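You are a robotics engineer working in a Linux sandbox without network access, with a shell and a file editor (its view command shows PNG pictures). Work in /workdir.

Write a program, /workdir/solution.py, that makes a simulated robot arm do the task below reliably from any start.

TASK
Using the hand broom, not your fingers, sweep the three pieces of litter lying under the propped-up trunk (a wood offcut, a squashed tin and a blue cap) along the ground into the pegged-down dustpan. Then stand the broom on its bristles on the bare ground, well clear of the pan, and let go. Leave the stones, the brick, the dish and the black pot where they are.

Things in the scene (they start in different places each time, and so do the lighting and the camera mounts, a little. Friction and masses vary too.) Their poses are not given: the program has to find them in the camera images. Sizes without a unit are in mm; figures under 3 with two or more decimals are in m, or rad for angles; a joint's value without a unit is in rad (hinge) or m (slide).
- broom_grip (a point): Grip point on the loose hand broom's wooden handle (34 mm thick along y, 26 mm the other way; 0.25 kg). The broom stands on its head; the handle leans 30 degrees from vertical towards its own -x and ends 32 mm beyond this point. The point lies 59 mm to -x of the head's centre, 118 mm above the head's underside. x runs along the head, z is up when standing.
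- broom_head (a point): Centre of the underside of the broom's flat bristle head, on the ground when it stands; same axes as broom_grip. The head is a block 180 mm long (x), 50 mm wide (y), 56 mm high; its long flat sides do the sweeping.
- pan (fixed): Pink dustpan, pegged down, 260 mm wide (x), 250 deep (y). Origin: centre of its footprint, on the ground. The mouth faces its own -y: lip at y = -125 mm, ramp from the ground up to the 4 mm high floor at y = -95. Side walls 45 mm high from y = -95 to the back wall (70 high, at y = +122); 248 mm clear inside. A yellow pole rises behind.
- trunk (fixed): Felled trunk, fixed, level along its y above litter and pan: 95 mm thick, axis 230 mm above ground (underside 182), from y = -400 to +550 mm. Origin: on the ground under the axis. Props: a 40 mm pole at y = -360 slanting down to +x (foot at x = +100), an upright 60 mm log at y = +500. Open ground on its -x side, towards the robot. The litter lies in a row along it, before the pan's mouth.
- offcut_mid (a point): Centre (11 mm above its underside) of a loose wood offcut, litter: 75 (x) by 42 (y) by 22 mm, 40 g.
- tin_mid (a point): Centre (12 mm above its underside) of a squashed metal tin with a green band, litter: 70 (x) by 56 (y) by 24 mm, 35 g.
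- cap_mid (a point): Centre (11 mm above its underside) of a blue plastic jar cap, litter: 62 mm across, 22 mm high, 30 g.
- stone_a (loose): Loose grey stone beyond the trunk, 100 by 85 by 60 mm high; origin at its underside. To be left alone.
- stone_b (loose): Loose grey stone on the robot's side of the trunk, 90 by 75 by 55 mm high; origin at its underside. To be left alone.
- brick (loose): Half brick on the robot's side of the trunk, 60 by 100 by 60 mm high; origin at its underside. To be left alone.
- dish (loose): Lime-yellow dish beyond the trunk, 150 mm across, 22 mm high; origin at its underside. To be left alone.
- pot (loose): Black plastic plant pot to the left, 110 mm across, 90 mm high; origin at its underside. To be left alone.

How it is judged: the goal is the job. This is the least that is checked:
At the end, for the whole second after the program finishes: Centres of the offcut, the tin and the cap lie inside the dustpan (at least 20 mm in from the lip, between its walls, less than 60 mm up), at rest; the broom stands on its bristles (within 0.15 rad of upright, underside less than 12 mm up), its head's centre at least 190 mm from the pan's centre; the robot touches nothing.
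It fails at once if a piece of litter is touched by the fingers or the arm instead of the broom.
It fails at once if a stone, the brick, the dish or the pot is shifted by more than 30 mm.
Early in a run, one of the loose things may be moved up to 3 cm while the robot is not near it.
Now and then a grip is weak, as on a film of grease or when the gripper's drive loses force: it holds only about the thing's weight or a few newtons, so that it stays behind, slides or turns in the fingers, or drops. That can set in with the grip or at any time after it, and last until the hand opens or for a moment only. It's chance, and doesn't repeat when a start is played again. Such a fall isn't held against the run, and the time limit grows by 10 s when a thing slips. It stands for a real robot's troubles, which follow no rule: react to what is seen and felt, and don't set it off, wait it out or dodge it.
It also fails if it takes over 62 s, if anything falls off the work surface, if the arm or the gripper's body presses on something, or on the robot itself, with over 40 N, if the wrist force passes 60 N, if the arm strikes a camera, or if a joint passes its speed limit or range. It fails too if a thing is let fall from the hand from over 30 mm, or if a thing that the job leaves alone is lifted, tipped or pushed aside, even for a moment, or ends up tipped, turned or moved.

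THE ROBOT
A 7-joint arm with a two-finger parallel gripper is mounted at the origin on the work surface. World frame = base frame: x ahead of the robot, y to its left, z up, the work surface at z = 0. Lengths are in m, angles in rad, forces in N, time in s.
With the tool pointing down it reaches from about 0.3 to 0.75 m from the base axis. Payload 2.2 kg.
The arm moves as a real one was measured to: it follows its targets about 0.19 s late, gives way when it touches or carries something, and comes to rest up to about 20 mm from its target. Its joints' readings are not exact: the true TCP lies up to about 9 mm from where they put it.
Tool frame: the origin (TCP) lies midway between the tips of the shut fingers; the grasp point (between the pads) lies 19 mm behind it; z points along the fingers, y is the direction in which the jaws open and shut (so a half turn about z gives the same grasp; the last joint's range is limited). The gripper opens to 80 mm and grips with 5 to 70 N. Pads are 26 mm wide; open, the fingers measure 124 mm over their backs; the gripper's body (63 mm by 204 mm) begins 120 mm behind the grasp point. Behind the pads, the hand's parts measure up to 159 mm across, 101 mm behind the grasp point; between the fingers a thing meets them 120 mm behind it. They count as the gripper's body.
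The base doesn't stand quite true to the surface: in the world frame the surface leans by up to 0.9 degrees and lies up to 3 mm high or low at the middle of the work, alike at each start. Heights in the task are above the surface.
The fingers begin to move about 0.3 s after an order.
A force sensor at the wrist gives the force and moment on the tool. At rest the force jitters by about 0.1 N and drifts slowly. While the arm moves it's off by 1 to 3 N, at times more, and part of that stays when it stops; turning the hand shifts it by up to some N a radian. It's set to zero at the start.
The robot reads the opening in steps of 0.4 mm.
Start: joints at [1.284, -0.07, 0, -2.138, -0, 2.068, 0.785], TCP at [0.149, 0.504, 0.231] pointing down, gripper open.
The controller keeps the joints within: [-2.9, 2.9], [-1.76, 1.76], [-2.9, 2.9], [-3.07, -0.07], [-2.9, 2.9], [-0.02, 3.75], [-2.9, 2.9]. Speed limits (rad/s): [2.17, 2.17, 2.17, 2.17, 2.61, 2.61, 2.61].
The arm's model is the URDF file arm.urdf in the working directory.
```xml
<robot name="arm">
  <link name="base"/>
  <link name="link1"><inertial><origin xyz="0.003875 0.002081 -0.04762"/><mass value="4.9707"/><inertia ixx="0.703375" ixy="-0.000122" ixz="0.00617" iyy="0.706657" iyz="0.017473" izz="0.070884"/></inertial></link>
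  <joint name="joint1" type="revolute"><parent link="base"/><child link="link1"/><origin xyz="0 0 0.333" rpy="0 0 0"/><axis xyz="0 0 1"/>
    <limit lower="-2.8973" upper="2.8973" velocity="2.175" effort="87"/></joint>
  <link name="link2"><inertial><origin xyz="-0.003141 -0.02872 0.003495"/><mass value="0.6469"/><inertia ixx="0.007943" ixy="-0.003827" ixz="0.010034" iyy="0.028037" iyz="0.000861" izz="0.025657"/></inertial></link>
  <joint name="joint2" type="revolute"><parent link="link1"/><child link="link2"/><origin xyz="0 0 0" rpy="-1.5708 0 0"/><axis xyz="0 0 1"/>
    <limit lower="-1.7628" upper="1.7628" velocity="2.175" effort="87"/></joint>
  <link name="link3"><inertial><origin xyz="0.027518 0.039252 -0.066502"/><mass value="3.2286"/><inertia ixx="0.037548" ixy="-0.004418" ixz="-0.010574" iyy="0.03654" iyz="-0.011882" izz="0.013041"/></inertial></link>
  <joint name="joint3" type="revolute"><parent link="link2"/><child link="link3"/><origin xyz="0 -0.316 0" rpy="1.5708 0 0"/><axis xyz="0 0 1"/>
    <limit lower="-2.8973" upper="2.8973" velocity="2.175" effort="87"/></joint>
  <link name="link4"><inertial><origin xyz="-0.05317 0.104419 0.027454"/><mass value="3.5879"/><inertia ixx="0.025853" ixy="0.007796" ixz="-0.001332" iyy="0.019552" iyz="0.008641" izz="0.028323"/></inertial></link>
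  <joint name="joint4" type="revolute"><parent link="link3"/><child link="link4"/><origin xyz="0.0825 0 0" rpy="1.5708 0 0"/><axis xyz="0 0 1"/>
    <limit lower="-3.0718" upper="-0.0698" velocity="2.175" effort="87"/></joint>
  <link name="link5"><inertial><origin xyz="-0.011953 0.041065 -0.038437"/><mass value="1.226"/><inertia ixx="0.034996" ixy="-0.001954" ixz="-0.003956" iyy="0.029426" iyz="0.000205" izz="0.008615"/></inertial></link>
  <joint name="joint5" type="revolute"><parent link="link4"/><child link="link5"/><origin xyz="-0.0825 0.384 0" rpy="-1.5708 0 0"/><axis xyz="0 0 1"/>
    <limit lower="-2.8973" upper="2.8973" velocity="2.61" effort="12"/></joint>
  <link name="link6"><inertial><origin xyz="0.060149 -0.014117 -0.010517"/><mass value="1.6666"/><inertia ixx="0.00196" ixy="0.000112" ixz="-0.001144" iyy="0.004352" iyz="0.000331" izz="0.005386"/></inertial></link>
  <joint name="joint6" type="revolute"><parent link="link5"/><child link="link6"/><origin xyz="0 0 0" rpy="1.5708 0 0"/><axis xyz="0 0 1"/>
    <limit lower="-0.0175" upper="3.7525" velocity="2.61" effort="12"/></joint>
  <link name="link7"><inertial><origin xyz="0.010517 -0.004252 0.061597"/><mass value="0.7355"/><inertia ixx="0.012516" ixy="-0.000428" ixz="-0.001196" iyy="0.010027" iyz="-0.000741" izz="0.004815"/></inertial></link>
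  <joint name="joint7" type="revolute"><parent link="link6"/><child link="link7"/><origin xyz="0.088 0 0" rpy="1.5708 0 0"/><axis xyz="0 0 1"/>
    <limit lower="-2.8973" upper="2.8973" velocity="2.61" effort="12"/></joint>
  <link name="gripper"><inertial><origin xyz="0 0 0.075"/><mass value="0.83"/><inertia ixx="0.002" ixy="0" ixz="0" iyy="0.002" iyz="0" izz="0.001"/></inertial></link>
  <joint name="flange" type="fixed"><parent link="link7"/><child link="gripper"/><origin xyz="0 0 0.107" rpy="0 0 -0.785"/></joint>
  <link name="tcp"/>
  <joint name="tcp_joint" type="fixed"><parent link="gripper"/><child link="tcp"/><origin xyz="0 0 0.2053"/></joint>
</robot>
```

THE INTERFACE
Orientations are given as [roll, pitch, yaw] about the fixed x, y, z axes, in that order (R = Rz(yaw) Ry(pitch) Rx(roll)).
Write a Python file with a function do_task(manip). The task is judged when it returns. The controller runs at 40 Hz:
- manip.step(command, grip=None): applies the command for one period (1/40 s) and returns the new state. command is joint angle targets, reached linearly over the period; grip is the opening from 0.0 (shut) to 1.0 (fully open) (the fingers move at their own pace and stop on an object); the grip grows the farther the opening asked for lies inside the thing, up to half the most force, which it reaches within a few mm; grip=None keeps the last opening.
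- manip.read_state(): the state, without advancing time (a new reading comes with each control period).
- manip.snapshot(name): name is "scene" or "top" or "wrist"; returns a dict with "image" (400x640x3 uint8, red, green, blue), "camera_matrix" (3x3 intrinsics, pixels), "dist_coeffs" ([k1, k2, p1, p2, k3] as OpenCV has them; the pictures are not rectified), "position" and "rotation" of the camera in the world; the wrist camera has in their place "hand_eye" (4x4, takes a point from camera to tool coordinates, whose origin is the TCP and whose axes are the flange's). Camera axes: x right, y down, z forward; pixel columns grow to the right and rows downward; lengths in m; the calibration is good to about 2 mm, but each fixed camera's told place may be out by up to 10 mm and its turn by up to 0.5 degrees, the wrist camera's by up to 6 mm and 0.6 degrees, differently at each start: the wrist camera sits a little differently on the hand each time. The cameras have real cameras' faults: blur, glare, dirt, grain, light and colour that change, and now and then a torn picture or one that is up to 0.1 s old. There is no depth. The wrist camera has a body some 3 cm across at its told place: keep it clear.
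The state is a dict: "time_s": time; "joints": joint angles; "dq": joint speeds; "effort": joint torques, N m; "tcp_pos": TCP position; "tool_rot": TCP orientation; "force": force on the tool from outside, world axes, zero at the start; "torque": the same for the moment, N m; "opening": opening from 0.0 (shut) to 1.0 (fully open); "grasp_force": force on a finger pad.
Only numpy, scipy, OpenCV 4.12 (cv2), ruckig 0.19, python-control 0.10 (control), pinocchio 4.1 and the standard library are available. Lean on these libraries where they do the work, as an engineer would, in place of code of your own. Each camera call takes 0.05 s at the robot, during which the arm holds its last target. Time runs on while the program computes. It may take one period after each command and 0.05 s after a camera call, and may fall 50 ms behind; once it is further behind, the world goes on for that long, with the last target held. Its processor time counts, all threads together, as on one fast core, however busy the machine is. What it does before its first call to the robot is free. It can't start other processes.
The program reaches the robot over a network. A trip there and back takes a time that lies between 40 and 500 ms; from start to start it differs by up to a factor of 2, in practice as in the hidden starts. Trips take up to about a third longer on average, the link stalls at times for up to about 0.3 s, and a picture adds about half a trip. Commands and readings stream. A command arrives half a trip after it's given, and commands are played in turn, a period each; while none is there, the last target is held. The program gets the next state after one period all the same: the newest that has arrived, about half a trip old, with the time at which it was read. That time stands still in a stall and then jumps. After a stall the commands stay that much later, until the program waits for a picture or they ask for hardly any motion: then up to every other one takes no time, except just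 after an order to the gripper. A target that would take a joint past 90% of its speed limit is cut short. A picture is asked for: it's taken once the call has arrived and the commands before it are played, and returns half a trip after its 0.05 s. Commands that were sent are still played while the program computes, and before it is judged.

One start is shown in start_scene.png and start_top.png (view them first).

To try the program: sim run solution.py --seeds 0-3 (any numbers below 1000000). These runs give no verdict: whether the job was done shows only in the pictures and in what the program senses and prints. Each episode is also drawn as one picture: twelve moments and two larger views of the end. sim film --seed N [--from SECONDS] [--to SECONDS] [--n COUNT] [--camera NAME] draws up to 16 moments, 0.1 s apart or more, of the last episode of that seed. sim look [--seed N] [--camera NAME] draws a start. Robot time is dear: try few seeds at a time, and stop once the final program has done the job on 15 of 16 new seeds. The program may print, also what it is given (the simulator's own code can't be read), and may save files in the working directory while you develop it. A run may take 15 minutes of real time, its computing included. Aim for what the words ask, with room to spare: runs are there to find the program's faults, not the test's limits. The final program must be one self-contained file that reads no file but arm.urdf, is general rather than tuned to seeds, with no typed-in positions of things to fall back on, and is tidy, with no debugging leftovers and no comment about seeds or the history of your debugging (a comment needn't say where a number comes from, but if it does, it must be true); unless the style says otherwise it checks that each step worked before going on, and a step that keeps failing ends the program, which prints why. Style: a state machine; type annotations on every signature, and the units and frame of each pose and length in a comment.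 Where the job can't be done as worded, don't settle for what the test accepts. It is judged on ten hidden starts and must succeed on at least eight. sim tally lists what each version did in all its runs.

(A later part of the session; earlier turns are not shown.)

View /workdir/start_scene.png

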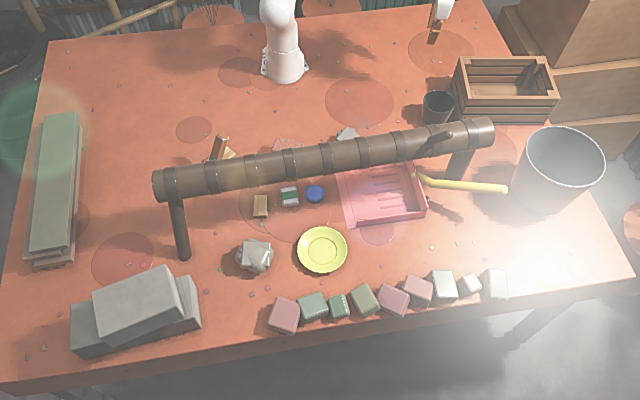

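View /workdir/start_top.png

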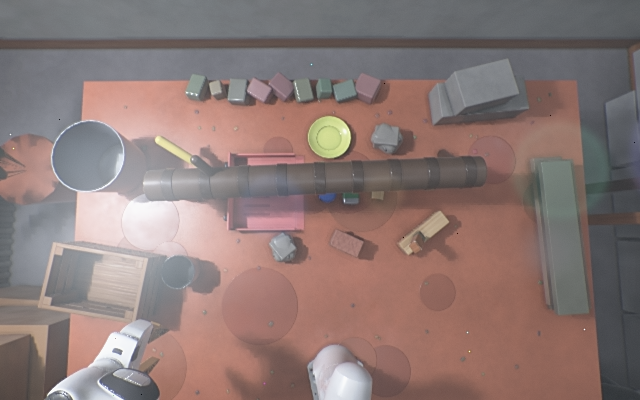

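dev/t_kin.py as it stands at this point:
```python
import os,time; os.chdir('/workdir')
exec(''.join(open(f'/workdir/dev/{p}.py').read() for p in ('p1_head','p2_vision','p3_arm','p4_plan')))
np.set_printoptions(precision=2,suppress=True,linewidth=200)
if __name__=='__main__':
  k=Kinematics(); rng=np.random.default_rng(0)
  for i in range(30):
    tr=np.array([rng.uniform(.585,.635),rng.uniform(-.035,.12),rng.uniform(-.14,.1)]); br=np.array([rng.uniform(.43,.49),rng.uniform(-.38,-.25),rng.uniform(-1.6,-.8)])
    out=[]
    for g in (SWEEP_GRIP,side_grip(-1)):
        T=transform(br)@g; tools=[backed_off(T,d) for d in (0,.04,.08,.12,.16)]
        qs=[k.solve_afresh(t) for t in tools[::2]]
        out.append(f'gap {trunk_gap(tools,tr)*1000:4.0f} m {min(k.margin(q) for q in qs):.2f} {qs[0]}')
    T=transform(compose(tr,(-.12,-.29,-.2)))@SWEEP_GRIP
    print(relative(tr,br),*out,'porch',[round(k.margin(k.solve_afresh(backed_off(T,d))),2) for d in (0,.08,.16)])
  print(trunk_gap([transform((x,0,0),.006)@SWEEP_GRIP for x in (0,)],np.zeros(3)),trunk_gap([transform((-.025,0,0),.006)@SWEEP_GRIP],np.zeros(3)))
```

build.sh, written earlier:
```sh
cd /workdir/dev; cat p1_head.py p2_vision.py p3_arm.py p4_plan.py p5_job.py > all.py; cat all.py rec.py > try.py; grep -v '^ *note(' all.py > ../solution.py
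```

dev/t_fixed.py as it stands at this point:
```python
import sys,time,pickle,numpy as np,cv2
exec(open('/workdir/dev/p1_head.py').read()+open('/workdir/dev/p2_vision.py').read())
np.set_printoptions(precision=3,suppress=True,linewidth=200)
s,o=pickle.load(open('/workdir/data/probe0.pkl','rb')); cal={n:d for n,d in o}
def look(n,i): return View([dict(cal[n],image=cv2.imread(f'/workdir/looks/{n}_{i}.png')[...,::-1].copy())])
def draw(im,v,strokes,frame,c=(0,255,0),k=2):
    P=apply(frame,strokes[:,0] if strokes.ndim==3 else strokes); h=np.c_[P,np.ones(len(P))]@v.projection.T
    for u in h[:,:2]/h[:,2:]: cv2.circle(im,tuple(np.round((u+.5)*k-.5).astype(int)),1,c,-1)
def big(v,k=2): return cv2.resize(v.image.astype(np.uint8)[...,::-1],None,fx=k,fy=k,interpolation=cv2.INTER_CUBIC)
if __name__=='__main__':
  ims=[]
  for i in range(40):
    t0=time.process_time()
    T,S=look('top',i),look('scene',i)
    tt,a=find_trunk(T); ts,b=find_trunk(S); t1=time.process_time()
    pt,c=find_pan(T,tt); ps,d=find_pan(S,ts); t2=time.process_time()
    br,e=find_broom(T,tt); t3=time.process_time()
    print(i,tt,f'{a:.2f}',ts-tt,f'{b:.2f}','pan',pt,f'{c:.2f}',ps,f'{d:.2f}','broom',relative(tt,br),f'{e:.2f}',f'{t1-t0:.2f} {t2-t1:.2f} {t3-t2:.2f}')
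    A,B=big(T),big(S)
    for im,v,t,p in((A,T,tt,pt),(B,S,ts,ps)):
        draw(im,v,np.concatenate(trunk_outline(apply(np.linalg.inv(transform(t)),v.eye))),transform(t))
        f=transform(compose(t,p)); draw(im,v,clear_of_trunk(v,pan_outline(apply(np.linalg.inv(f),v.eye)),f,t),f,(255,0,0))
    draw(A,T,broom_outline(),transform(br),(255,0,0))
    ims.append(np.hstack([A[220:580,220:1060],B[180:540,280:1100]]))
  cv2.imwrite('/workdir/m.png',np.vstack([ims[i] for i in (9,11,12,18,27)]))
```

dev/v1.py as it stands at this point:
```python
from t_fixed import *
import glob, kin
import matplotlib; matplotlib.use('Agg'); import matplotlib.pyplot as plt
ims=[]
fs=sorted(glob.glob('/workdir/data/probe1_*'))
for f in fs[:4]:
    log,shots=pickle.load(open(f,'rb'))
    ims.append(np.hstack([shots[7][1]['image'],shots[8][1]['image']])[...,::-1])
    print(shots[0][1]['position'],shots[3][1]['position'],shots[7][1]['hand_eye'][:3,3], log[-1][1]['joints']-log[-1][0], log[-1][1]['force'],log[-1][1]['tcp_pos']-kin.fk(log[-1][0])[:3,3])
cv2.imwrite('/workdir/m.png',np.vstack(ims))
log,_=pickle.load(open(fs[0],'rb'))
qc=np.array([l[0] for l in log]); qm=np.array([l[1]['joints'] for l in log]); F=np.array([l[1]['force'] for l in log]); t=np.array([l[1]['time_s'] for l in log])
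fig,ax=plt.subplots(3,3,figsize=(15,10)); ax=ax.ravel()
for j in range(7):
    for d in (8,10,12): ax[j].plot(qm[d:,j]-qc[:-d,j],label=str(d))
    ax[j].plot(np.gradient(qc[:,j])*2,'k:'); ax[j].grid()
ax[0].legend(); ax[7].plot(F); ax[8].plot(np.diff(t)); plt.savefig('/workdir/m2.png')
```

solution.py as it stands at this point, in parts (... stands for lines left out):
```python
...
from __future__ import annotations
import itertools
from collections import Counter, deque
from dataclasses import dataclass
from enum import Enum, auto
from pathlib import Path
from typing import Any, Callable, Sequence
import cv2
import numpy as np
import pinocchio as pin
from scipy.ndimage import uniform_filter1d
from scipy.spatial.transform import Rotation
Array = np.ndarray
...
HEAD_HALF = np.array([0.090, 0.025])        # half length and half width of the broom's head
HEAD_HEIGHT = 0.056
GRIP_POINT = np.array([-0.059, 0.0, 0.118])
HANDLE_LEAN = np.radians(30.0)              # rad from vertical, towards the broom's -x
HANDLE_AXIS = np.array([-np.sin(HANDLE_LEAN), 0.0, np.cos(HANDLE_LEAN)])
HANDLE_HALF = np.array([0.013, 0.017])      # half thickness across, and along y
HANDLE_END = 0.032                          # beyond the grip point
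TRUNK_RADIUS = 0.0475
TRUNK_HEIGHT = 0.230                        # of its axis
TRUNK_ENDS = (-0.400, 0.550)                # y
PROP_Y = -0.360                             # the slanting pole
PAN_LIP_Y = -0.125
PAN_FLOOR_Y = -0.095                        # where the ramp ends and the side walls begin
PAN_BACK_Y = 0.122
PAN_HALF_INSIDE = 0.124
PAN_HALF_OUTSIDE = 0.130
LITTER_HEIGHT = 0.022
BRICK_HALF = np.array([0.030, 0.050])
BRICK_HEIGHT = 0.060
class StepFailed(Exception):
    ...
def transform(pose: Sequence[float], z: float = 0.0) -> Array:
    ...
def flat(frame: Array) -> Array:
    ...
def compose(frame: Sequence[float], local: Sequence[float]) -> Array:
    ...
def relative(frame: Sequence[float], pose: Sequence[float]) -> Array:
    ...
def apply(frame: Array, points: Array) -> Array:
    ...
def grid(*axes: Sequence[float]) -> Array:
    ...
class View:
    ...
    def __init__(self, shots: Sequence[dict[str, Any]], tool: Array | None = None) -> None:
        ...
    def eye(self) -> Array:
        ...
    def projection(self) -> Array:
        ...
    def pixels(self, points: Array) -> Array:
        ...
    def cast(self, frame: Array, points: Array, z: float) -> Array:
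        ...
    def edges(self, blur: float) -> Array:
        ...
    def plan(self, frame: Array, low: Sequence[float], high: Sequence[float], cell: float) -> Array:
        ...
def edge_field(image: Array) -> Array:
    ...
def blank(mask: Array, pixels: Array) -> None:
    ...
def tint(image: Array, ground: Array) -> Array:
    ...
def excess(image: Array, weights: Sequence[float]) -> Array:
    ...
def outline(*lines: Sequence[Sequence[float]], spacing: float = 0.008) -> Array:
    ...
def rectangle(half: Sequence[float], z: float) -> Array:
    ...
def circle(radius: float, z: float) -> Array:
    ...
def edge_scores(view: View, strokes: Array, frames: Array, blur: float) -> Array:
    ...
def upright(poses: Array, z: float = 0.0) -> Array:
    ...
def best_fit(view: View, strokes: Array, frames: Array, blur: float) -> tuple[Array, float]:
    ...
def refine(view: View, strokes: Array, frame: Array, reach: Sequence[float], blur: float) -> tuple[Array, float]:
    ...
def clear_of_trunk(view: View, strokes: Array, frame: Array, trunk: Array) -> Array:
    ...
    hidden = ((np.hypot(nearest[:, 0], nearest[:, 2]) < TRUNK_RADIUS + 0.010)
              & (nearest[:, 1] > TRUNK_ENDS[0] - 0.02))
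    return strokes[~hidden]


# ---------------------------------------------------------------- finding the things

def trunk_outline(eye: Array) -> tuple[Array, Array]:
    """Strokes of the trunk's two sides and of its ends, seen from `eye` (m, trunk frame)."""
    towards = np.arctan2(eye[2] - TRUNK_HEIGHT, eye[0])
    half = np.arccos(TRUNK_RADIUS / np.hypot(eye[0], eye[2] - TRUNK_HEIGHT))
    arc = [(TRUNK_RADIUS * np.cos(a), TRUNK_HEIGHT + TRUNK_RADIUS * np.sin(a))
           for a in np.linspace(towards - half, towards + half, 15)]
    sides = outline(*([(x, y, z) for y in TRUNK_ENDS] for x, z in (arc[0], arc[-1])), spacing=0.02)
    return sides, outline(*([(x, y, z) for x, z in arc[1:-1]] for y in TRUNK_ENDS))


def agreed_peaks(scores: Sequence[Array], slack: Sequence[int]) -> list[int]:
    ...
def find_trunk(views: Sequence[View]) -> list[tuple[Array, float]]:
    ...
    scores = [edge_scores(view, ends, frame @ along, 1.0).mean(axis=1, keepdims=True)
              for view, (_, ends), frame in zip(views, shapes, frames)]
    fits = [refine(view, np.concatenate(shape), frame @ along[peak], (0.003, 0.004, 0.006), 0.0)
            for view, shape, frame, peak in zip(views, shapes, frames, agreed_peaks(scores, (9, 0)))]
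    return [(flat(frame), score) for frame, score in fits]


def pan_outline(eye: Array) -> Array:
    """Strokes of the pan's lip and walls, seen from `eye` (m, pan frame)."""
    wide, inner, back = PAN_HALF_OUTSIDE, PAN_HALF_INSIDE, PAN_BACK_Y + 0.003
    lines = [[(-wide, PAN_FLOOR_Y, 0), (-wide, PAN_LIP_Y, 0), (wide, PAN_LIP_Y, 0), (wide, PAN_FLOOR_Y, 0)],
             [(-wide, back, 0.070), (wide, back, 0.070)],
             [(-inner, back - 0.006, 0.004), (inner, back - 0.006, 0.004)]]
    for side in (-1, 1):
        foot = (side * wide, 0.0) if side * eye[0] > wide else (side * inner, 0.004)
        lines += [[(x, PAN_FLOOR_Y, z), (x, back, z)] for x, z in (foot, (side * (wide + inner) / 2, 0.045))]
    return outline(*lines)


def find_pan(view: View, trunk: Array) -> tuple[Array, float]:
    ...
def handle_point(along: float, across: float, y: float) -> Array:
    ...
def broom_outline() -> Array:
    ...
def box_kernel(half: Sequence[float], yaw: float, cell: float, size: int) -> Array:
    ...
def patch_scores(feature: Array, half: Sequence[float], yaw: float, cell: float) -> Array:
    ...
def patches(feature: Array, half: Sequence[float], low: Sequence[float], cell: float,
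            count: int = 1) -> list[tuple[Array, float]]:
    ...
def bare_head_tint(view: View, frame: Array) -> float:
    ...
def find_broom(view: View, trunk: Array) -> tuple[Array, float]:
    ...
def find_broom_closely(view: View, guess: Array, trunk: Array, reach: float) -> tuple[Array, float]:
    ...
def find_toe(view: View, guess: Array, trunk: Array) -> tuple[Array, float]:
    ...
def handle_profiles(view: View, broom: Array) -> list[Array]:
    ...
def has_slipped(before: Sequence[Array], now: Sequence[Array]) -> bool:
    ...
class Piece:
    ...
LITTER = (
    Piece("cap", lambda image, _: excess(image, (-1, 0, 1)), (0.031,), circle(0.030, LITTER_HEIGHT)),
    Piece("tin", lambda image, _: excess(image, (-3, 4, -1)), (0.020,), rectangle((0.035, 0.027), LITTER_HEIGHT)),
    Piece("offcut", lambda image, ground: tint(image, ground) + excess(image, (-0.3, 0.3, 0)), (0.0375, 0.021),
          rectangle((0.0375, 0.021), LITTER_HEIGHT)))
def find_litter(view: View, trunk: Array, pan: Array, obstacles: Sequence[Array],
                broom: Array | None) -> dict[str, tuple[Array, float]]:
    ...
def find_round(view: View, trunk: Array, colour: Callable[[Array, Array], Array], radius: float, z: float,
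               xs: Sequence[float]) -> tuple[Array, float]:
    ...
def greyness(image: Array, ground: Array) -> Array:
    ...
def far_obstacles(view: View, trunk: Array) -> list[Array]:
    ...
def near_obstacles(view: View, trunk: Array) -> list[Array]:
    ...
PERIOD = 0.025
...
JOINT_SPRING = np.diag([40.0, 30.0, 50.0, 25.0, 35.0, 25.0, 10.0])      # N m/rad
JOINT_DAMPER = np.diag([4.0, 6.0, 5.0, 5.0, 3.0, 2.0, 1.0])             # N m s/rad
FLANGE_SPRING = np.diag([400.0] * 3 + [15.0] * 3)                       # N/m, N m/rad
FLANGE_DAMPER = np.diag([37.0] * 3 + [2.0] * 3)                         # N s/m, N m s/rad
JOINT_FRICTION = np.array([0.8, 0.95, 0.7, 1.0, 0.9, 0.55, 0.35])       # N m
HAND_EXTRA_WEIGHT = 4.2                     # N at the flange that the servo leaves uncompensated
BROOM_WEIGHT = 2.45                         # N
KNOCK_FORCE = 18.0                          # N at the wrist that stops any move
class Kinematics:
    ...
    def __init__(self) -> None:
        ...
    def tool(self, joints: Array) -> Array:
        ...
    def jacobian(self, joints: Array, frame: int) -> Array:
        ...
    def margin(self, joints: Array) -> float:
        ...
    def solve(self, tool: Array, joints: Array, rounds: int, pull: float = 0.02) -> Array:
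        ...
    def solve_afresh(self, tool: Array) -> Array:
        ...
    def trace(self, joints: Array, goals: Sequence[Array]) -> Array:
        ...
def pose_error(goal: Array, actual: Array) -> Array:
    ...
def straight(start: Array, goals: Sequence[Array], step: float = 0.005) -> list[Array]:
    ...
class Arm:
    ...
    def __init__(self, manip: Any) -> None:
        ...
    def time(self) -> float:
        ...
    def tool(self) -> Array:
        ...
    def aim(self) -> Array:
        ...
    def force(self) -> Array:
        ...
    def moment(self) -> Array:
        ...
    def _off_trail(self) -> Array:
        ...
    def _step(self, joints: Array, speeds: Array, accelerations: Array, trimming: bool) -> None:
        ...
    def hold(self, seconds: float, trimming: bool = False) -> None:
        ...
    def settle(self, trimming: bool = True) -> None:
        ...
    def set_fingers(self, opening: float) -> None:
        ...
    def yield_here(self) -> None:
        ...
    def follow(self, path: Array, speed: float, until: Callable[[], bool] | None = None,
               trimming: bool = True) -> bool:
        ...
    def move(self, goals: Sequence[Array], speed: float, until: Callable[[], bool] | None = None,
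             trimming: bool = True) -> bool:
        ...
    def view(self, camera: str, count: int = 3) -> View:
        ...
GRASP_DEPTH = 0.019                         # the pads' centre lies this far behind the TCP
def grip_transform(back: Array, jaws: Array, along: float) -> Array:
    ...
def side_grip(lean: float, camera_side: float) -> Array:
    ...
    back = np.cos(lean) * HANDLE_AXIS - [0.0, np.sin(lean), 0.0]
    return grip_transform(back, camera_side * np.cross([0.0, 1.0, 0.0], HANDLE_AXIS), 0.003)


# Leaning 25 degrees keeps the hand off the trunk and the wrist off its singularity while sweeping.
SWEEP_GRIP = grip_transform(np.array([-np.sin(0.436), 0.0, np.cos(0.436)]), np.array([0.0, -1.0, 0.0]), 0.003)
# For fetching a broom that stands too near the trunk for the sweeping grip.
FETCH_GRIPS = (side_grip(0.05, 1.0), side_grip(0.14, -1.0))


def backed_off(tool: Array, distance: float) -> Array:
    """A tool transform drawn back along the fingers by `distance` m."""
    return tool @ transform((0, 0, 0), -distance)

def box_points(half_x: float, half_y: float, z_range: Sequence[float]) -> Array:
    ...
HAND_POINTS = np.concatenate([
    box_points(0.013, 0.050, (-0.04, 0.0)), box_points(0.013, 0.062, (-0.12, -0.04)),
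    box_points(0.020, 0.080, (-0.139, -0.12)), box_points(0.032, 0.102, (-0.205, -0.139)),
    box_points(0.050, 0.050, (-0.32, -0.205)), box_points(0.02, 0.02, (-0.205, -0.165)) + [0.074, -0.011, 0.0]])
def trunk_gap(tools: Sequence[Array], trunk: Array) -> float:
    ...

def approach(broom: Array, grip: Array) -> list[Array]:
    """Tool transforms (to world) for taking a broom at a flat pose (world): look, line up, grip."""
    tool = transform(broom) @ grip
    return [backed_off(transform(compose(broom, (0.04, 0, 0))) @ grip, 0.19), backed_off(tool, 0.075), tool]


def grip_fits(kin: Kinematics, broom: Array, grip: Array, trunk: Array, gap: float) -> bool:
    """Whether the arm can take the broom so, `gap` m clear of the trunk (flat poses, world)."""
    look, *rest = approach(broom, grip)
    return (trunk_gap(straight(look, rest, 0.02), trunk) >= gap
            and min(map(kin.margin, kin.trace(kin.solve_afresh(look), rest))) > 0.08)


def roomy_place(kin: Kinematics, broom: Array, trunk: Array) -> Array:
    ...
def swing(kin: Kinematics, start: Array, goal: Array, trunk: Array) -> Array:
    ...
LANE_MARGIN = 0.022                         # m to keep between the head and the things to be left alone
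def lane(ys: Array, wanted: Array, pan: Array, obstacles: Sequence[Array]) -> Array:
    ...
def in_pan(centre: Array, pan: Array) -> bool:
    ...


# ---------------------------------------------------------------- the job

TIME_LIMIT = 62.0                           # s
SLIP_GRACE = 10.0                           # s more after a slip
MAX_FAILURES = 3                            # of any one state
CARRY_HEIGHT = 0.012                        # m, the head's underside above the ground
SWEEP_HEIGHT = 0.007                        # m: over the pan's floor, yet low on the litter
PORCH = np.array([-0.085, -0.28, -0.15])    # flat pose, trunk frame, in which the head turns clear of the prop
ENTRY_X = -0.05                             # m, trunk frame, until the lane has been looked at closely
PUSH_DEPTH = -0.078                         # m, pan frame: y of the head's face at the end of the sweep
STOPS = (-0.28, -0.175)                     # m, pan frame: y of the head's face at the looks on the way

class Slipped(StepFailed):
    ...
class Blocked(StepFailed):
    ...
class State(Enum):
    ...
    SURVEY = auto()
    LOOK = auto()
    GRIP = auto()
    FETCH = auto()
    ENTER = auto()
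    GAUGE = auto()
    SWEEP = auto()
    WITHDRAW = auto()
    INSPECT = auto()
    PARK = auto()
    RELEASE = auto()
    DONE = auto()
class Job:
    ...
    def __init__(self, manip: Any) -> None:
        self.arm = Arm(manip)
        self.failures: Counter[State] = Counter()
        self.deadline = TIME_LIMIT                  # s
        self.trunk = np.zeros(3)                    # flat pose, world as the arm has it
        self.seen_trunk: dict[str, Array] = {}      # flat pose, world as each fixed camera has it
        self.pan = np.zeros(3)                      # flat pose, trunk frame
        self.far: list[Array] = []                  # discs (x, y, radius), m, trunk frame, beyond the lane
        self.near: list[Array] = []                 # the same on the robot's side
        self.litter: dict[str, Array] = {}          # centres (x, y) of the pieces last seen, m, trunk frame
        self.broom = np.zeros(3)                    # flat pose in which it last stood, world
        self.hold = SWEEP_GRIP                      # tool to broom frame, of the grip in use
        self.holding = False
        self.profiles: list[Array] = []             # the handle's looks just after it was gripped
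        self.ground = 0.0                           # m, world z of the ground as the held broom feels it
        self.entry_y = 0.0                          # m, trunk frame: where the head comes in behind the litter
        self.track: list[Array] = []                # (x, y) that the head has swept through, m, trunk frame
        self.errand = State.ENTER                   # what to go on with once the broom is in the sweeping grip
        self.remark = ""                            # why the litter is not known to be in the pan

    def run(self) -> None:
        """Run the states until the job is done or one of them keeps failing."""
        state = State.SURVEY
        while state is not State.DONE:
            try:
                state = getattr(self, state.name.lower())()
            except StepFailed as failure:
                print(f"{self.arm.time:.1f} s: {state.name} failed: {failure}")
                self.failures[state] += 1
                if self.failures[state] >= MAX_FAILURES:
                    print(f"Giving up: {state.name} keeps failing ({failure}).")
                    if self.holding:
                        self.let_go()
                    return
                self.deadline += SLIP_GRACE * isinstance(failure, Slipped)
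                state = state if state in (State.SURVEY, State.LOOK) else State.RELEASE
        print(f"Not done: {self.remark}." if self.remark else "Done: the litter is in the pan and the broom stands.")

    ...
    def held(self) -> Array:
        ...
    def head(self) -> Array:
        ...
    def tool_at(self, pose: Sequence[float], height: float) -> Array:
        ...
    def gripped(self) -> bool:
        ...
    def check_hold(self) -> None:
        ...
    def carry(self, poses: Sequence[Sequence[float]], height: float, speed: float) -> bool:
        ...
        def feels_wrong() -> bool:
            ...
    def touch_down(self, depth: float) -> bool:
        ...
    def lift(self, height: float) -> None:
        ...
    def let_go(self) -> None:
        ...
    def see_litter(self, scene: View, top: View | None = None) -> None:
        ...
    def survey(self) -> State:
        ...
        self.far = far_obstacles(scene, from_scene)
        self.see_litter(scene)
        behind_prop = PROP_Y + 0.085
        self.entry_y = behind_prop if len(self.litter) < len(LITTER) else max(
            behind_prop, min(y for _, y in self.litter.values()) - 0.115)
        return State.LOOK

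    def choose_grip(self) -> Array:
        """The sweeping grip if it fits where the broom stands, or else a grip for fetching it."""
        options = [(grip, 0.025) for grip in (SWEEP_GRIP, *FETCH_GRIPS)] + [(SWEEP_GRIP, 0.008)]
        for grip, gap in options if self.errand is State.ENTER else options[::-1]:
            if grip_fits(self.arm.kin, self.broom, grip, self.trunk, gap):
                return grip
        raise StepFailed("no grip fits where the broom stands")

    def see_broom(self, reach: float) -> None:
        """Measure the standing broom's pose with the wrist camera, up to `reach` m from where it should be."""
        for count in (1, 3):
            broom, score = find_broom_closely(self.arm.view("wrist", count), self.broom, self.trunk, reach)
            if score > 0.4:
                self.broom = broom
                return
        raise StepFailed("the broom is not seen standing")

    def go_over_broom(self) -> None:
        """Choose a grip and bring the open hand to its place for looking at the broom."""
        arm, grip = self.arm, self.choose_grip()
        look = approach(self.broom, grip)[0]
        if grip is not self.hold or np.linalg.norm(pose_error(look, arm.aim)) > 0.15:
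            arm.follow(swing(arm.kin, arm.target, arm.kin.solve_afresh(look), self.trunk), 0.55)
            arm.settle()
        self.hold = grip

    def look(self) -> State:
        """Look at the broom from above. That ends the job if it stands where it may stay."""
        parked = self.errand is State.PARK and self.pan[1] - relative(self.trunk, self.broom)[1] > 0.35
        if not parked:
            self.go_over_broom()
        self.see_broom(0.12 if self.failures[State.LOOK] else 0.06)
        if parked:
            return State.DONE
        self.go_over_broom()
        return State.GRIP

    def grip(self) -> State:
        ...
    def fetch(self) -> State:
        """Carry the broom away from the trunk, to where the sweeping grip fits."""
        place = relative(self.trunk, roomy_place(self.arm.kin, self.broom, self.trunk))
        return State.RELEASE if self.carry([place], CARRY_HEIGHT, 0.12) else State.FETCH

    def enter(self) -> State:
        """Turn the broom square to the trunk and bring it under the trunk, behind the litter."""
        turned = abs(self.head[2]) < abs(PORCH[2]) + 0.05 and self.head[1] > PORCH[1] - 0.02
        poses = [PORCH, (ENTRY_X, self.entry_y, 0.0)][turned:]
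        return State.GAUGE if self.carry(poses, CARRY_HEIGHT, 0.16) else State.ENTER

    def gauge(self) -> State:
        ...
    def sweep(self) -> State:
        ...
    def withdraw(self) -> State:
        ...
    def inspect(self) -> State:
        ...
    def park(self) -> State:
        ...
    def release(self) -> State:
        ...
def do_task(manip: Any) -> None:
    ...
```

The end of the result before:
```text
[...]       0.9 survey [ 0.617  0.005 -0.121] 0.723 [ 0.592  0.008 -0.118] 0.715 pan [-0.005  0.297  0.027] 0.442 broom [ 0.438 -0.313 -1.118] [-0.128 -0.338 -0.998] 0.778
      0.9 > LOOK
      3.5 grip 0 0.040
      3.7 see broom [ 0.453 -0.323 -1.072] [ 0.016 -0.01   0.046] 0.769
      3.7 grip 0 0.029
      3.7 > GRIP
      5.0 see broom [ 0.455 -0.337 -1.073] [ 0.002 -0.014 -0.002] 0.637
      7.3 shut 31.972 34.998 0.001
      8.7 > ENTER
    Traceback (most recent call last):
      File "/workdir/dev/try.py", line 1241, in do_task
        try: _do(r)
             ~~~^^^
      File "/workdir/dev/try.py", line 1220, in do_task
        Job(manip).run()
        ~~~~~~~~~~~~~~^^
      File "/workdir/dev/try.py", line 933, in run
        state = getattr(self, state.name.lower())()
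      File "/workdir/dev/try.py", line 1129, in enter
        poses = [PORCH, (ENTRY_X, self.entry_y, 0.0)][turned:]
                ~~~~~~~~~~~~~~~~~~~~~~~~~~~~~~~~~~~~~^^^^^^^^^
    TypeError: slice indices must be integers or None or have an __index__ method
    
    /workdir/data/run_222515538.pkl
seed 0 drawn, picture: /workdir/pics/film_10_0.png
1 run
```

```bash
cd /workdir/dev; cat > t_off2.py <<'E'
from t_kin import *
import pickle,glob
np.set_printoptions(precision=3)
k=Kinematics()
tr=np.array([.6,.116,-.087]); br=np.array([.49,-.268,-1.571])
for g in (SWEEP_GRIP,*FETCH_GRIPS,side_grip(.22,-1),side_grip(.3,-1)):
    look,*rest=approach(br,g); p=k.trace(k.solve_afresh(look),rest)
    print([round(trunk_gap([t],tr),3) for t in (look,*rest)],min(map(k.margin,p)),p[0],p[-1])
ims=[]
for f in ('222515538','222500605'):
    log,shots,notes=pickle.load(open(f'/workdir/data/run_{f}.pkl','rb'))
    sv=[n[2] for n in notes if n[2][0]=='survey'][0]; trunk=(sv[1]+sv[3])/2
    sb=[n for n in notes if n[2][0]=='see broom'][:2]
    for n in sb:
        _,d,s,_=shots[n[1]-1]; v=View([d],k.tool(s['joints'])); im=d['image'][...,::-1].copy()
        for u in v.pixels(apply(transform(n[2][1]),broom_outline()[:,0])): cv2.circle(im,np.round(u).astype(int).tolist(),1,(0,255,0),-1)
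        sides,_=trunk_outline(apply(np.linalg.inv(transform(trunk)),v.eye))
        for u in v.pixels(apply(transform(trunk),sides[:,0])): cv2.circle(im,np.round(u).astype(int).tolist(),2,(255,255,0),-1)
        ims.append(im)
    ims.append([d for n,d,s,_ in shots if n=='wrist'][3]['image'][...,::-1])
cv2.imwrite('/workdir/m.png',np.vstack([np.hstack(ims[:3]),np.hstack(ims[3:])]))
E
python3 t_off2.py
```

View /workdir/m.png

```text
[0.006, -0.023, -0.043] 0.2609526054486211 [-0.151 -0.179  0.023 -2.21  -0.484  2.039  2.448] [-0.218  0.091 -0.038 -2.36  -0.685  2.446  2.636]
[0.038, 0.024, -0.041] 0.6597406863291941 [-0.101 -0.239  0.033 -2.319 -0.597  2.091  1.003] [-0.194  0.076 -0.044 -2.403 -0.864  2.474  1.23 ]
[0.054, 0.033, 0.023] 0.5621481410000184 [-0.139 -0.36   0.042 -2.462 -0.622  2.215 -2.138] [-0.249  0.038 -0.027 -2.47  -0.984  2.588 -1.833]
[0.067, 0.039, 0.033] 0.46684898322008994 [-0.186 -0.465  0.055 -2.585 -0.64   2.331 -2.148] [-0.323  0.014  0.007 -2.517 -1.123  2.687 -1.736]
[0.08, 0.044, 0.041] 0.3609517374425324 [-0.248 -0.567  0.072 -2.706 -0.648  2.455 -2.173] [-0.432 -0.001  0.071 -2.548 -1.302  2.778 -1.602]
```

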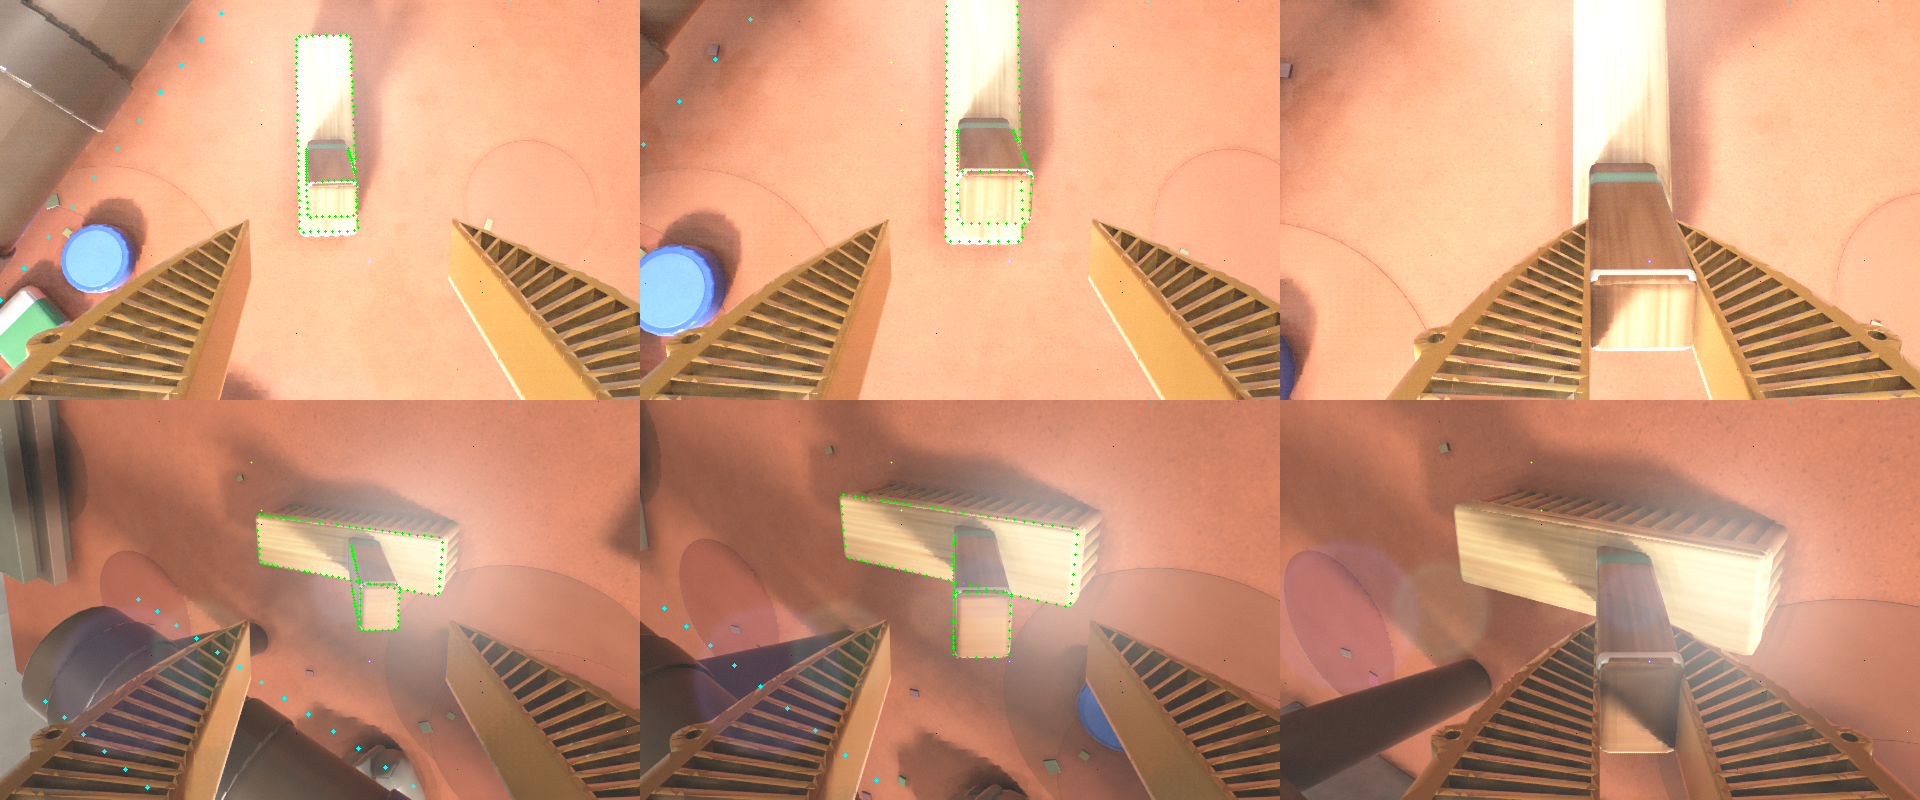

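```bash
cd /workdir/dev; python3 - <<'E'
s=open('p2_vision.py').read()
s=s.replace('''def trunk_outline(eye: Array) -> tuple[Array, Array]:
    """Strokes of the trunk's two sides and of its ends, seen from `eye` (m, trunk frame)."""''','''def trunk_outline(eye: Array, spacing: float = 0.02) -> tuple[Array, Array]:
    """Strokes of the trunk's two sides, `spacing` m apart, and of its ends, seen from `eye` (m, trunk frame)."""''').replace("arc[-1])), spacing=0.02)","arc[-1])), spacing=spacing)")
s=s.replace('''def pan_outline(''','''def find_trunk_closely(view: View, guess: Array, tool: Array) -> tuple[Array, float]:
    """The trunk's flat pose, shifted sideways from `guess` to where a wrist picture shows it, and the fit's score.

    The flat poses are in the world frame; `tool` is the open hand's transform to it."""
    clear = np.ones(view.image.shape[:2], np.uint8)
    for side in (-1, 1):
        finger = np.r_[grid((-0.013, 0.016), [0.037], (0.003, -0.11)), grid([0.016], [0.068], (-0.05, -0.11))]
        blank(clear, view.pixels(apply(tool, finger * [1, side, 1])))
    frames = transform(guess) @ upright(grid(np.arange(-0.036, 0.037, 0.001), [0.0], (-0.02, -0.01, 0, 0.01, 0.02)))
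    strokes, _ = trunk_outline(apply(np.linalg.inv(transform(guess)), view.eye), 0.003)
    strokes = strokes[apply(np.linalg.inv(view.camera) @ transform(guess), strokes[:, 0])[:, 2] > 0.05]
    pixels = (view.projection @ frames @ np.c_[strokes[:, 0], np.ones(len(strokes))].T).astype(np.float32)
    seen = cv2.remap(clear, pixels[:, 0] / pixels[:, 2], pixels[:, 1] / pixels[:, 2], cv2.INTER_NEAREST)
    scores = (edge_scores(view, strokes, frames, 1.0) * seen).sum(axis=1) / (seen.sum(axis=1) + 10.0)
    best = flat(frames[scores.argmax()])
    shift = relative(guess, compose(best, (0.0, relative(guess, flat(tool))[1], 0.0)))[0]
    return compose(guess, (shift, 0.0, 0.0)), float(scores.max())


def pan_outline(''')
open('p2_vision.py','w').write(s)

s=open('p4_plan.py').read()
s=s.replace("side_grip(0.14, -1.0))","side_grip(0.14, -1.0), side_grip(0.28, -1.0))")
a=s.index("def grip_fits"); b=s.index("def swing")
s=s[:a]+'''def grip_fits(kin: Kinematics, places: Sequence[Array], grip: Array, trunk: Array, gap: float) -> bool:
    """Whether the arm can take the broom at the first of `places` with this grip and leave it at the last,
    staying `gap` m clear of the trunk; the flat poses are in the world frame."""
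    look, *rest = approach(places[0], grip)
    for place in places[1:]:
        rest += approach(place, grip)[::-1]
    return (trunk_gap(straight(look, rest, 0.02), trunk) >= gap
            and min(map(kin.margin, kin.trace(kin.solve_afresh(look), rest))) > 0.08)


def roomy_place(kin: Kinematics, broom: Array, grip: Array, trunk: Array) -> Array | None:
    """The nearest flat pose (world) to which this grip can fetch the broom for the sweeping grip to fit easily."""
    shifts = grid(-np.arange(0.0, 0.16, 0.015), [0.0], [0.0, 0.2, 0.4, 0.6])
    for shift in sorted(shifts, key=lambda s: 0.08 * s[2] - s[0]):
        place = compose(trunk, relative(trunk, broom) + shift)
        if grip_fits(kin, [place], SWEEP_GRIP, trunk, 0.04) and grip_fits(kin, [broom, place], grip, trunk, 0.01):
            return place
    return None


'''+s[b:]
open('p4_plan.py','w').write(s)

s=open('p5_job.py').read()
s=s.replace("        poses = [PORCH, (ENTRY_X, self.entry_y, 0.0)][turned:]","        poses = ([] if turned else [PORCH]) + [(ENTRY_X, self.entry_y, 0.0)]")
a=s.index("    def choose_grip"); b=s.index("    def go_over_broom")
s=s[:a]+'''    def choose_grip(self) -> Array:
        """The sweeping grip if it fits where the broom stands, or else a grip for fetching it."""
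        kin = self.arm.kin
        if grip_fits(kin, [self.broom], SWEEP_GRIP, self.trunk, TRUNK_MARGIN if self.errand is State.ENTER else 0.008):
            return SWEEP_GRIP
        for grip in sorted(FETCH_GRIPS, key=lambda grip: grip is not self.hold):
            if grip_fits(kin, [self.broom], grip, self.trunk, TRUNK_MARGIN):
                place = roomy_place(kin, self.broom, grip, self.trunk)
                if place is not None:
                    self.place = place
                    return grip
        raise StepFailed("no grip fits where the broom stands")

    def see_broom(self, reach: float) -> View:
        """Measure the standing broom's pose with the wrist camera, up to `reach` m from where it should be."""
        for count in (1, 3):
            view = self.arm.view("wrist", count)
            broom, score = find_broom_closely(view, self.broom, self.trunk, reach)
            note('see broom',broom,broom-self.broom,score)
            if score > 0.4:
                self.broom = broom
                return view
        raise StepFailed("the broom is not seen standing")

'''+s[b:]
s=s.replace('''        self.see_broom(0.12 if self.failures[State.LOOK] else 0.06)
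        if parked:
            return State.DONE
''','''        view = self.see_broom(0.12 if self.failures[State.LOOK] else 0.06)
        if parked:
            return State.DONE
        if self.errand is State.ENTER:
            trunk, score = find_trunk_closely(view, self.trunk, self.arm.tool)
            note('trunk closely',relative(self.trunk,trunk),score)
            if score > 0.25:
                self.trunk = trunk
''')
s=s.replace('''        place = relative(self.trunk, roomy_place(self.arm.kin, self.broom, self.trunk))
        return State.RELEASE if self.carry([place], CARRY_HEIGHT, 0.12)''','''        return State.RELEASE if self.carry([relative(self.trunk, self.place)], CARRY_HEIGHT, 0.16)''')
s=s.replace('''        self.hold = SWEEP_GRIP ''','''        self.place = np.zeros(3)                    # flat pose to which it is being fetched, world
        self.hold = SWEEP_GRIP ''')
s=s.replace("CARRY_HEIGHT = 0.012 ","TRUNK_MARGIN = 0.02                         # m to keep between the hand and the trunk\nCARRY_HEIGHT = 0.012 ")
open('p5_job.py','w').write(s)
E
sh build.sh
cat > t_off3.py <<'E'
from t_kin import *
import pickle,glob
np.set_printoptions(precision=3); k=Kinematics()
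for f in sorted(glob.glob('/workdir/data/probe1_*'))[:4]:
    log,shots=pickle.load(open(f,'rb')); T=View([s[1] for s in shots[:3]]); S=View([s[1] for s in shots[3:6]])
    (tt,_),(ts,_)=find_trunk([T,S]); tr=(tt+ts)/2; br=compose(tr,relative(tt,find_broom(T,tt)[0])); tool=k.tool(shots[7][2]['joints']); v=View([shots[7][1]],tool)
    t,sc=find_trunk_closely(v,tr,tool); b,s2=find_broom_closely(v,br,tr,.06); print(relative(tr,t),sc,relative(tr,b)-relative(tr,br),s2)
for f in ('222515538','222500605'):
    log,shots,notes=pickle.load(open(f'/workdir/data/run_{f}.pkl','rb'))
    sv=[n[2] for n in notes if n[2][0]=='survey'][0]; tr=(sv[1]+sv[3])/2
    for n in [n for n in notes if n[2][0]=='see broom'][::2]:
        _,d,s,_=shots[n[1]-1]; tool=k.tool(s['joints']); t,sc=find_trunk_closely(View([d],tool),tr,tool); print(f,relative(tr,t),sc,n[2][2])
E
python3 t_off3.py
cat > mock.py <<'E'
import os,sys,time; os.chdir('/workdir')
exec(open('/workdir/solution.py').read())
np.set_printoptions(precision=2,suppress=True,linewidth=200)
class M:
    def __init__(s): s.q=np.array([1.284,-0.07,0,-2.138,0,2.068,0.785]); s.t=1.; s.o=1.; s.job=None; s.log=[]
    def read_state(s): return dict(time_s=s.t,joints=s.q,dq=np.zeros(7),force=np.zeros(3),torque=np.zeros(3),opening=s.o,grasp_force=35.)
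    def step(s,c,g):
        j=s.job; s.v=abs(j.arm.target-s.q)/PERIOD/j.arm.kin.model.velocityLimit; s.q=j.arm.target; s.t+=PERIOD; s.o=g; s.log.append((s.q,j.holding and j.held,s.v.max(),s.state)); return s.read_state()
def view(self,c,count=3): self.manip.t+=.15*count
Arm.view=view; Job.gripped=lambda s:True
handle_profiles=lambda *a:0; has_slipped=lambda *a:False; find_trunk_closely=find_toe=lambda *a:(0,0)
find_broom_closely=lambda v,g,*a:(g,1); near_obstacles=lambda *a:[]
_td=Job.touch_down; Job.touch_down=lambda s,d:_td(s,0.0) or True
for n in State:
    if n is not State.DONE:
        def w(self,f=getattr(Job,n.name.lower()),n=n): self.arm.manip.state=n.name; return f(self)
        setattr(Job,n.name.lower(),w)
rng=np.random.default_rng(int(sys.argv[1])); U=rng.uniform
for i in range(int(sys.argv[2])):
    tr=np.array([U(.585,.645),U(-.035,.125),U(-.14,.1)]); br=np.array([U(.43,.50),U(-.38,-.25),U(-1.62,-.8)])
    if rng.random()<.3: a=U(0,7); br[:2]+=.03*np.array([np.cos(a),np.sin(a)])
    far=[np.array([U(.178,.194),U(0,.04),.075]),np.array([U(.15,.17),U(-.2,-.14),.058])]; far_obstacles=lambda *a:far
    m=M(); j=Job(m); m.job=j
    j.trunk=tr; j.seen_trunk=dict(top=tr,scene=tr); j.pan=np.array([U(-.01,.01),U(.245,.305),0]); j.broom=br; j.entry_y=-.255
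    def sl(*a):
        y=j.head[1]+.05; j.litter={n:np.array([0,max(y+.05*k,y0)]) for k,(n,y0) in enumerate(zip(('cap','tin','offcut'),(-.14,-.05,.04)))}
        if j.errand is State.WITHDRAW: j.litter={n:j.pan[:2] for n in j.litter}
    j.see_litter=sl; j.survey=lambda:State.LOOK
    import io,contextlib; o=io.StringIO(); t0=time.process_time()
    with contextlib.redirect_stdout(o): j.run()
    k=j.arm.kin; L=m.log[::4]
    if not L: print(relative(tr,br),o.getvalue()[-80:]); continue
    g=[trunk_gap([k.tool(l[0])],tr) for l in L]; mg=[k.margin(l[0]) for l in L]
    H=outline(rectangle(HEAD_HALF,.056))[:,0]; prop=min(np.linalg.norm(apply(np.linalg.inv(transform(tr))@l[1],H)[:,:2]-[.07,-.36],axis=1).min()-.022 for l in L if l[1] is not False)
    print(relative(tr,br),f't {m.t:.1f} gap {min(g)*1e3:.0f} {L[np.argmin(g)][3]} margin {min(mg):.2f} {L[np.argmin(mg)][3]} prop {prop*1e3:.0f} v {max(l[2] for l in m.log):.2f}',o.getvalue().strip().replace('Done: the litter is in the pan and the broom stands.',''))
E
python3 mock.py 0 60
```

```text
[0.007 0.    0.   ] 0.5278045743010765 [-0.004 -0.006  0.054] 0.598185658454895
[0.006 0.    0.   ] 0.3787797497164819 [0.017 0.007 0.019] 0.7099450826644897
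[0.021 0.    0.   ] 0.3742979726483745 [ 0.011 -0.028  0.028] 0.4839614927768707
[ 0.014 -0.     0.   ] 0.46174328501631573 [0.003 0.024 0.028] 0.7625579237937927
222515538 [ 0.017 -0.     0.   ] 0.28742733001708987 [ 0.016 -0.01   0.046]
222500605 [0.017 0.    0.   ] 0.3743889429797865 [0.025 0.003 0.02 ]
222500605 [0.016 0.    0.   ] 0.3621716600783328 [-0.002  0.002  0.   ]
222500605 [ 0.015 -0.     0.   ] 0.37718161758111446 [-0.003  0.001 -0.007]
[-0.15 -0.3  -0.74] t 30.1 gap 32 SWEEP margin 0.15 GRIP prop 45 v 0.55 
[-0.06 -0.4  -1.28] t 42.8 gap 18 GRIP margin 0.12 RELEASE prop 46 v 0.60 
[-0.17 -0.44 -1.33] t 29.6 gap 27 SWEEP margin 0.36 RELEASE prop 45 v 0.48 
[-0.18 -0.37 -0.89] t 29.2 gap 29 SWEEP margin 0.29 GRIP prop 45 v 0.50 
[-0.11 -0.34 -1.55] t 42.9 gap 31 SWEEP margin 0.29 RELEASE prop 46 v 0.60 
[-0.13 -0.3  -1.14] t 29.9 gap 27 SWEEP margin 0.34 RELEASE prop 45 v 0.48 
[-0.14 -0.37 -1.  ] t 29.2 gap 27 WITHDRAW margin 0.39 RELEASE prop 45 v 0.48 
[-0.23 -0.36 -0.98] t 29.3 gap 31 SWEEP margin 0.17 GRIP prop 45 v 0.54 
[-0.08 -0.43 -1.47] t 42.8 gap 24 GRIP margin 0.12 RELEASE prop 46 v 0.60 
[-0.05 -0.33 -1.37] oom stands
Giving up: LOOK keeps failing (no grip fits where the broom stands).

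[-0.12 -0.31 -0.79] t 29.8 gap 32 SWEEP margin 0.32 GRIP prop 45 v 0.49 
[-0.08 -0.51 -1.28] oom stands
Giving up: LOOK keeps failing (no grip fits where the broom stands).

[-0.07 -0.32 -1.34] t 43.1 gap 30 GRIP margin 0.18 RELEASE prop 45 v 0.60 
[-0.15 -0.35 -1.03] t 29.4 gap 32 SWEEP margin 0.37 RELEASE prop 46 v 0.48 
[-0.17 -0.35 -1.19] t 29.6 gap 29 SWEEP margin 0.39 ENTER prop 45 v 0.48 
[-0.12 -0.4  -0.74] t 28.8 gap 28 SWEEP margin 0.17 RELEASE prop 47 v 0.51 
[-0.08 -0.37 -0.84] t 40.9 gap 32 SWEEP margin 0.23 RELEASE prop 45 v 0.60 
[-0.13 -0.36 -1.51] t 43.7 gap 31 SWEEP margin 0.17 LOOK prop 45 v 0.60 
[-0.15 -0.34 -0.93] t 29.5 gap 31 SWEEP margin 0.38 GRIP prop 45 v 0.48 
[-0.16 -0.25 -1.39] t 30.0 gap 28 GRIP margin 0.43 GRIP prop 45 v 0.48 
[-0.17 -0.36 -1.01] t 30.3 gap 31 SWEEP margin 0.22 GRIP prop 45 v 0.51 
[-0.19 -0.37 -1.06] t 29.6 gap 33 SWEEP margin 0.41 GRIP prop 47 v 0.48 
[-0.16 -0.24 -0.97] t 30.0 gap 31 SWEEP margin 0.29 GRIP prop 45 v 0.51 
[-0.16 -0.32 -1.16] t 29.7 gap 30 SWEEP margin 0.36 ENTER prop 48 v 0.48 
[-0.08 -0.46 -1.36] t 42.2 gap 31 SWEEP margin 0.14 RELEASE prop 45 v 0.60 
[-0.14 -0.48 -1.21] t 30.2 gap 28 GRIP margin 0.27 RELEASE prop 46 v 0.48 
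[-0.22 -0.39 -1.13] t 29.8 gap 27 SWEEP margin 0.21 GRIP prop 47 v 0.53 
[-0.14 -0.33 -1.34] t 41.2 gap 30 SWEEP margin 0.29 ENTER prop 47 v 0.60 
[-0.12 -0.3  -1.53] t 43.1 gap 31 SWEEP margin 0.15 RELEASE prop 46 v 0.60 
[-0.15 -0.38 -0.99] t 29.1 gap 30 SWEEP margin 0.36 RELEASE prop 47 v 0.48 
[-0.16 -0.27 -1.58] t 41.0 gap 26 WITHDRAW margin 0.33 GRIP prop 45 v 0.60 
[-0.18 -0.42 -1.45] t 29.7 gap 30 SWEEP margin 0.33 RELEASE prop 45 v 0.48 
[-0.15 -0.33 -1.03] t 29.5 gap 30 SWEEP margin 0.38 GRIP prop 46 v 0.48 
[-0.14 -0.36 -1.22] t 29.8 gap 23 GRIP margin 0.38 RELEASE prop 45 v 0.48 
[-0.12 -0.33 -1.48] t 42.7 gap 31 SWEEP margin 0.20 RELEASE prop 48 v 0.60 
[-0.15 -0.35 -0.98] t 29.8 gap 31 SWEEP margin 0.34 GRIP prop 47 v 0.49 
[-0.15 -0.39 -1.13] t 29.8 gap 31 SWEEP margin 0.33 RELEASE prop 45 v 0.48 
[-0.11 -0.5  -0.87] t 30.1 gap 27 WITHDRAW margin 0.22 RELEASE prop 46 v 0.47 
[-0.15 -0.36 -1.4 ] t 40.3 gap 32 SWEEP margin 0.39 ENTER prop 46 v 0.60 
[-0.1  -0.27 -1.32] t 42.9 gap 31 SWEEP margin 0.12 RELEASE prop 45 v 0.60 
[-0.15 -0.32 -0.89] t 30.2 gap 32 SWEEP margin 0.20 GRIP prop 45 v 0.53 
[-0.15 -0.45 -1.4 ] t 41.0 gap 31 SWEEP margin 0.24 RELEASE prop 45 v 0.60 
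[-0.14 -0.4  -1.08] t 29.5 gap 32 SWEEP margin 0.40 RELEASE prop 46 v 0.48 
[-0.13 -0.42 -1.04] t 29.3 gap 31 SWEEP margin 0.18 RELEASE prop 45 v 0.49 
[-0.15 -0.27 -1.33] t 29.7 gap 24 GRIP margin 0.36 ENTER prop 45 v 0.48 
[-0.16 -0.37 -1.54] t 40.3 gap 27 GRIP margin 0.34 GRIP prop 46 v 0.60 
[-0.19 -0.38 -1.04] t 29.9 gap 32 SWEEP margin 0.34 GRIP prop 45 v 0.49 
[-0.17 -0.33 -1.64] t 40.8 gap 28 SWEEP margin 0.16 GRIP prop 47 v 0.60 
[-0.11 -0.38 -0.94] t 30.2 gap 31 SWEEP margin 0.21 RELEASE prop 45 v 0.49 
[-0.12 -0.35 -0.69] t 29.1 gap 33 SWEEP margin 0.34 GRIP prop 46 v 0.50 
[-0.1  -0.53 -1.54]  past the trunk
Giving up: LOOK keeps failing (there is no way past the trunk).

[-0.1  -0.27 -0.77] t 29.6 gap 31 SWEEP margin 0.30 GRIP prop 45 v 0.51 
[-0.2  -0.29 -1.7 ] t 30.4 gap 30 GRIP margin 0.23 GRIP prop 45 v 0.48 
[-0.12 -0.42 -0.81] t 29.6 gap 32 SWEEP margin 0.26 RELEASE prop 45 v 0.49 
[-0.09 -0.31 -1.41] t 43.9 gap 31 SWEEP margin 0.15 RELEASE prop 45 v 0.60 
[-0.15 -0.41 -1.36] t 29.6 gap 23 GRIP margin 0.19 RELEASE prop 45 v 0.48 
[-0.11 -0.32 -0.85] t 29.2 gap 31 SWEEP margin 0.39 RELEASE prop 45 v 0.48 
[-0.12 -0.49 -0.8 ] t 29.6 gap 30 SWEEP margin 0.27 RELEASE prop 45 v 0.47 
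[-0.07 -0.43 -1.19] t 42.9 gap 31 SWEEP margin 0.14 RELEASE prop 45 v 0.60 
[-0.15 -0.42 -0.98] t 29.4 gap 29 SWEEP margin 0.16 RELEASE prop 45 v 0.50
```

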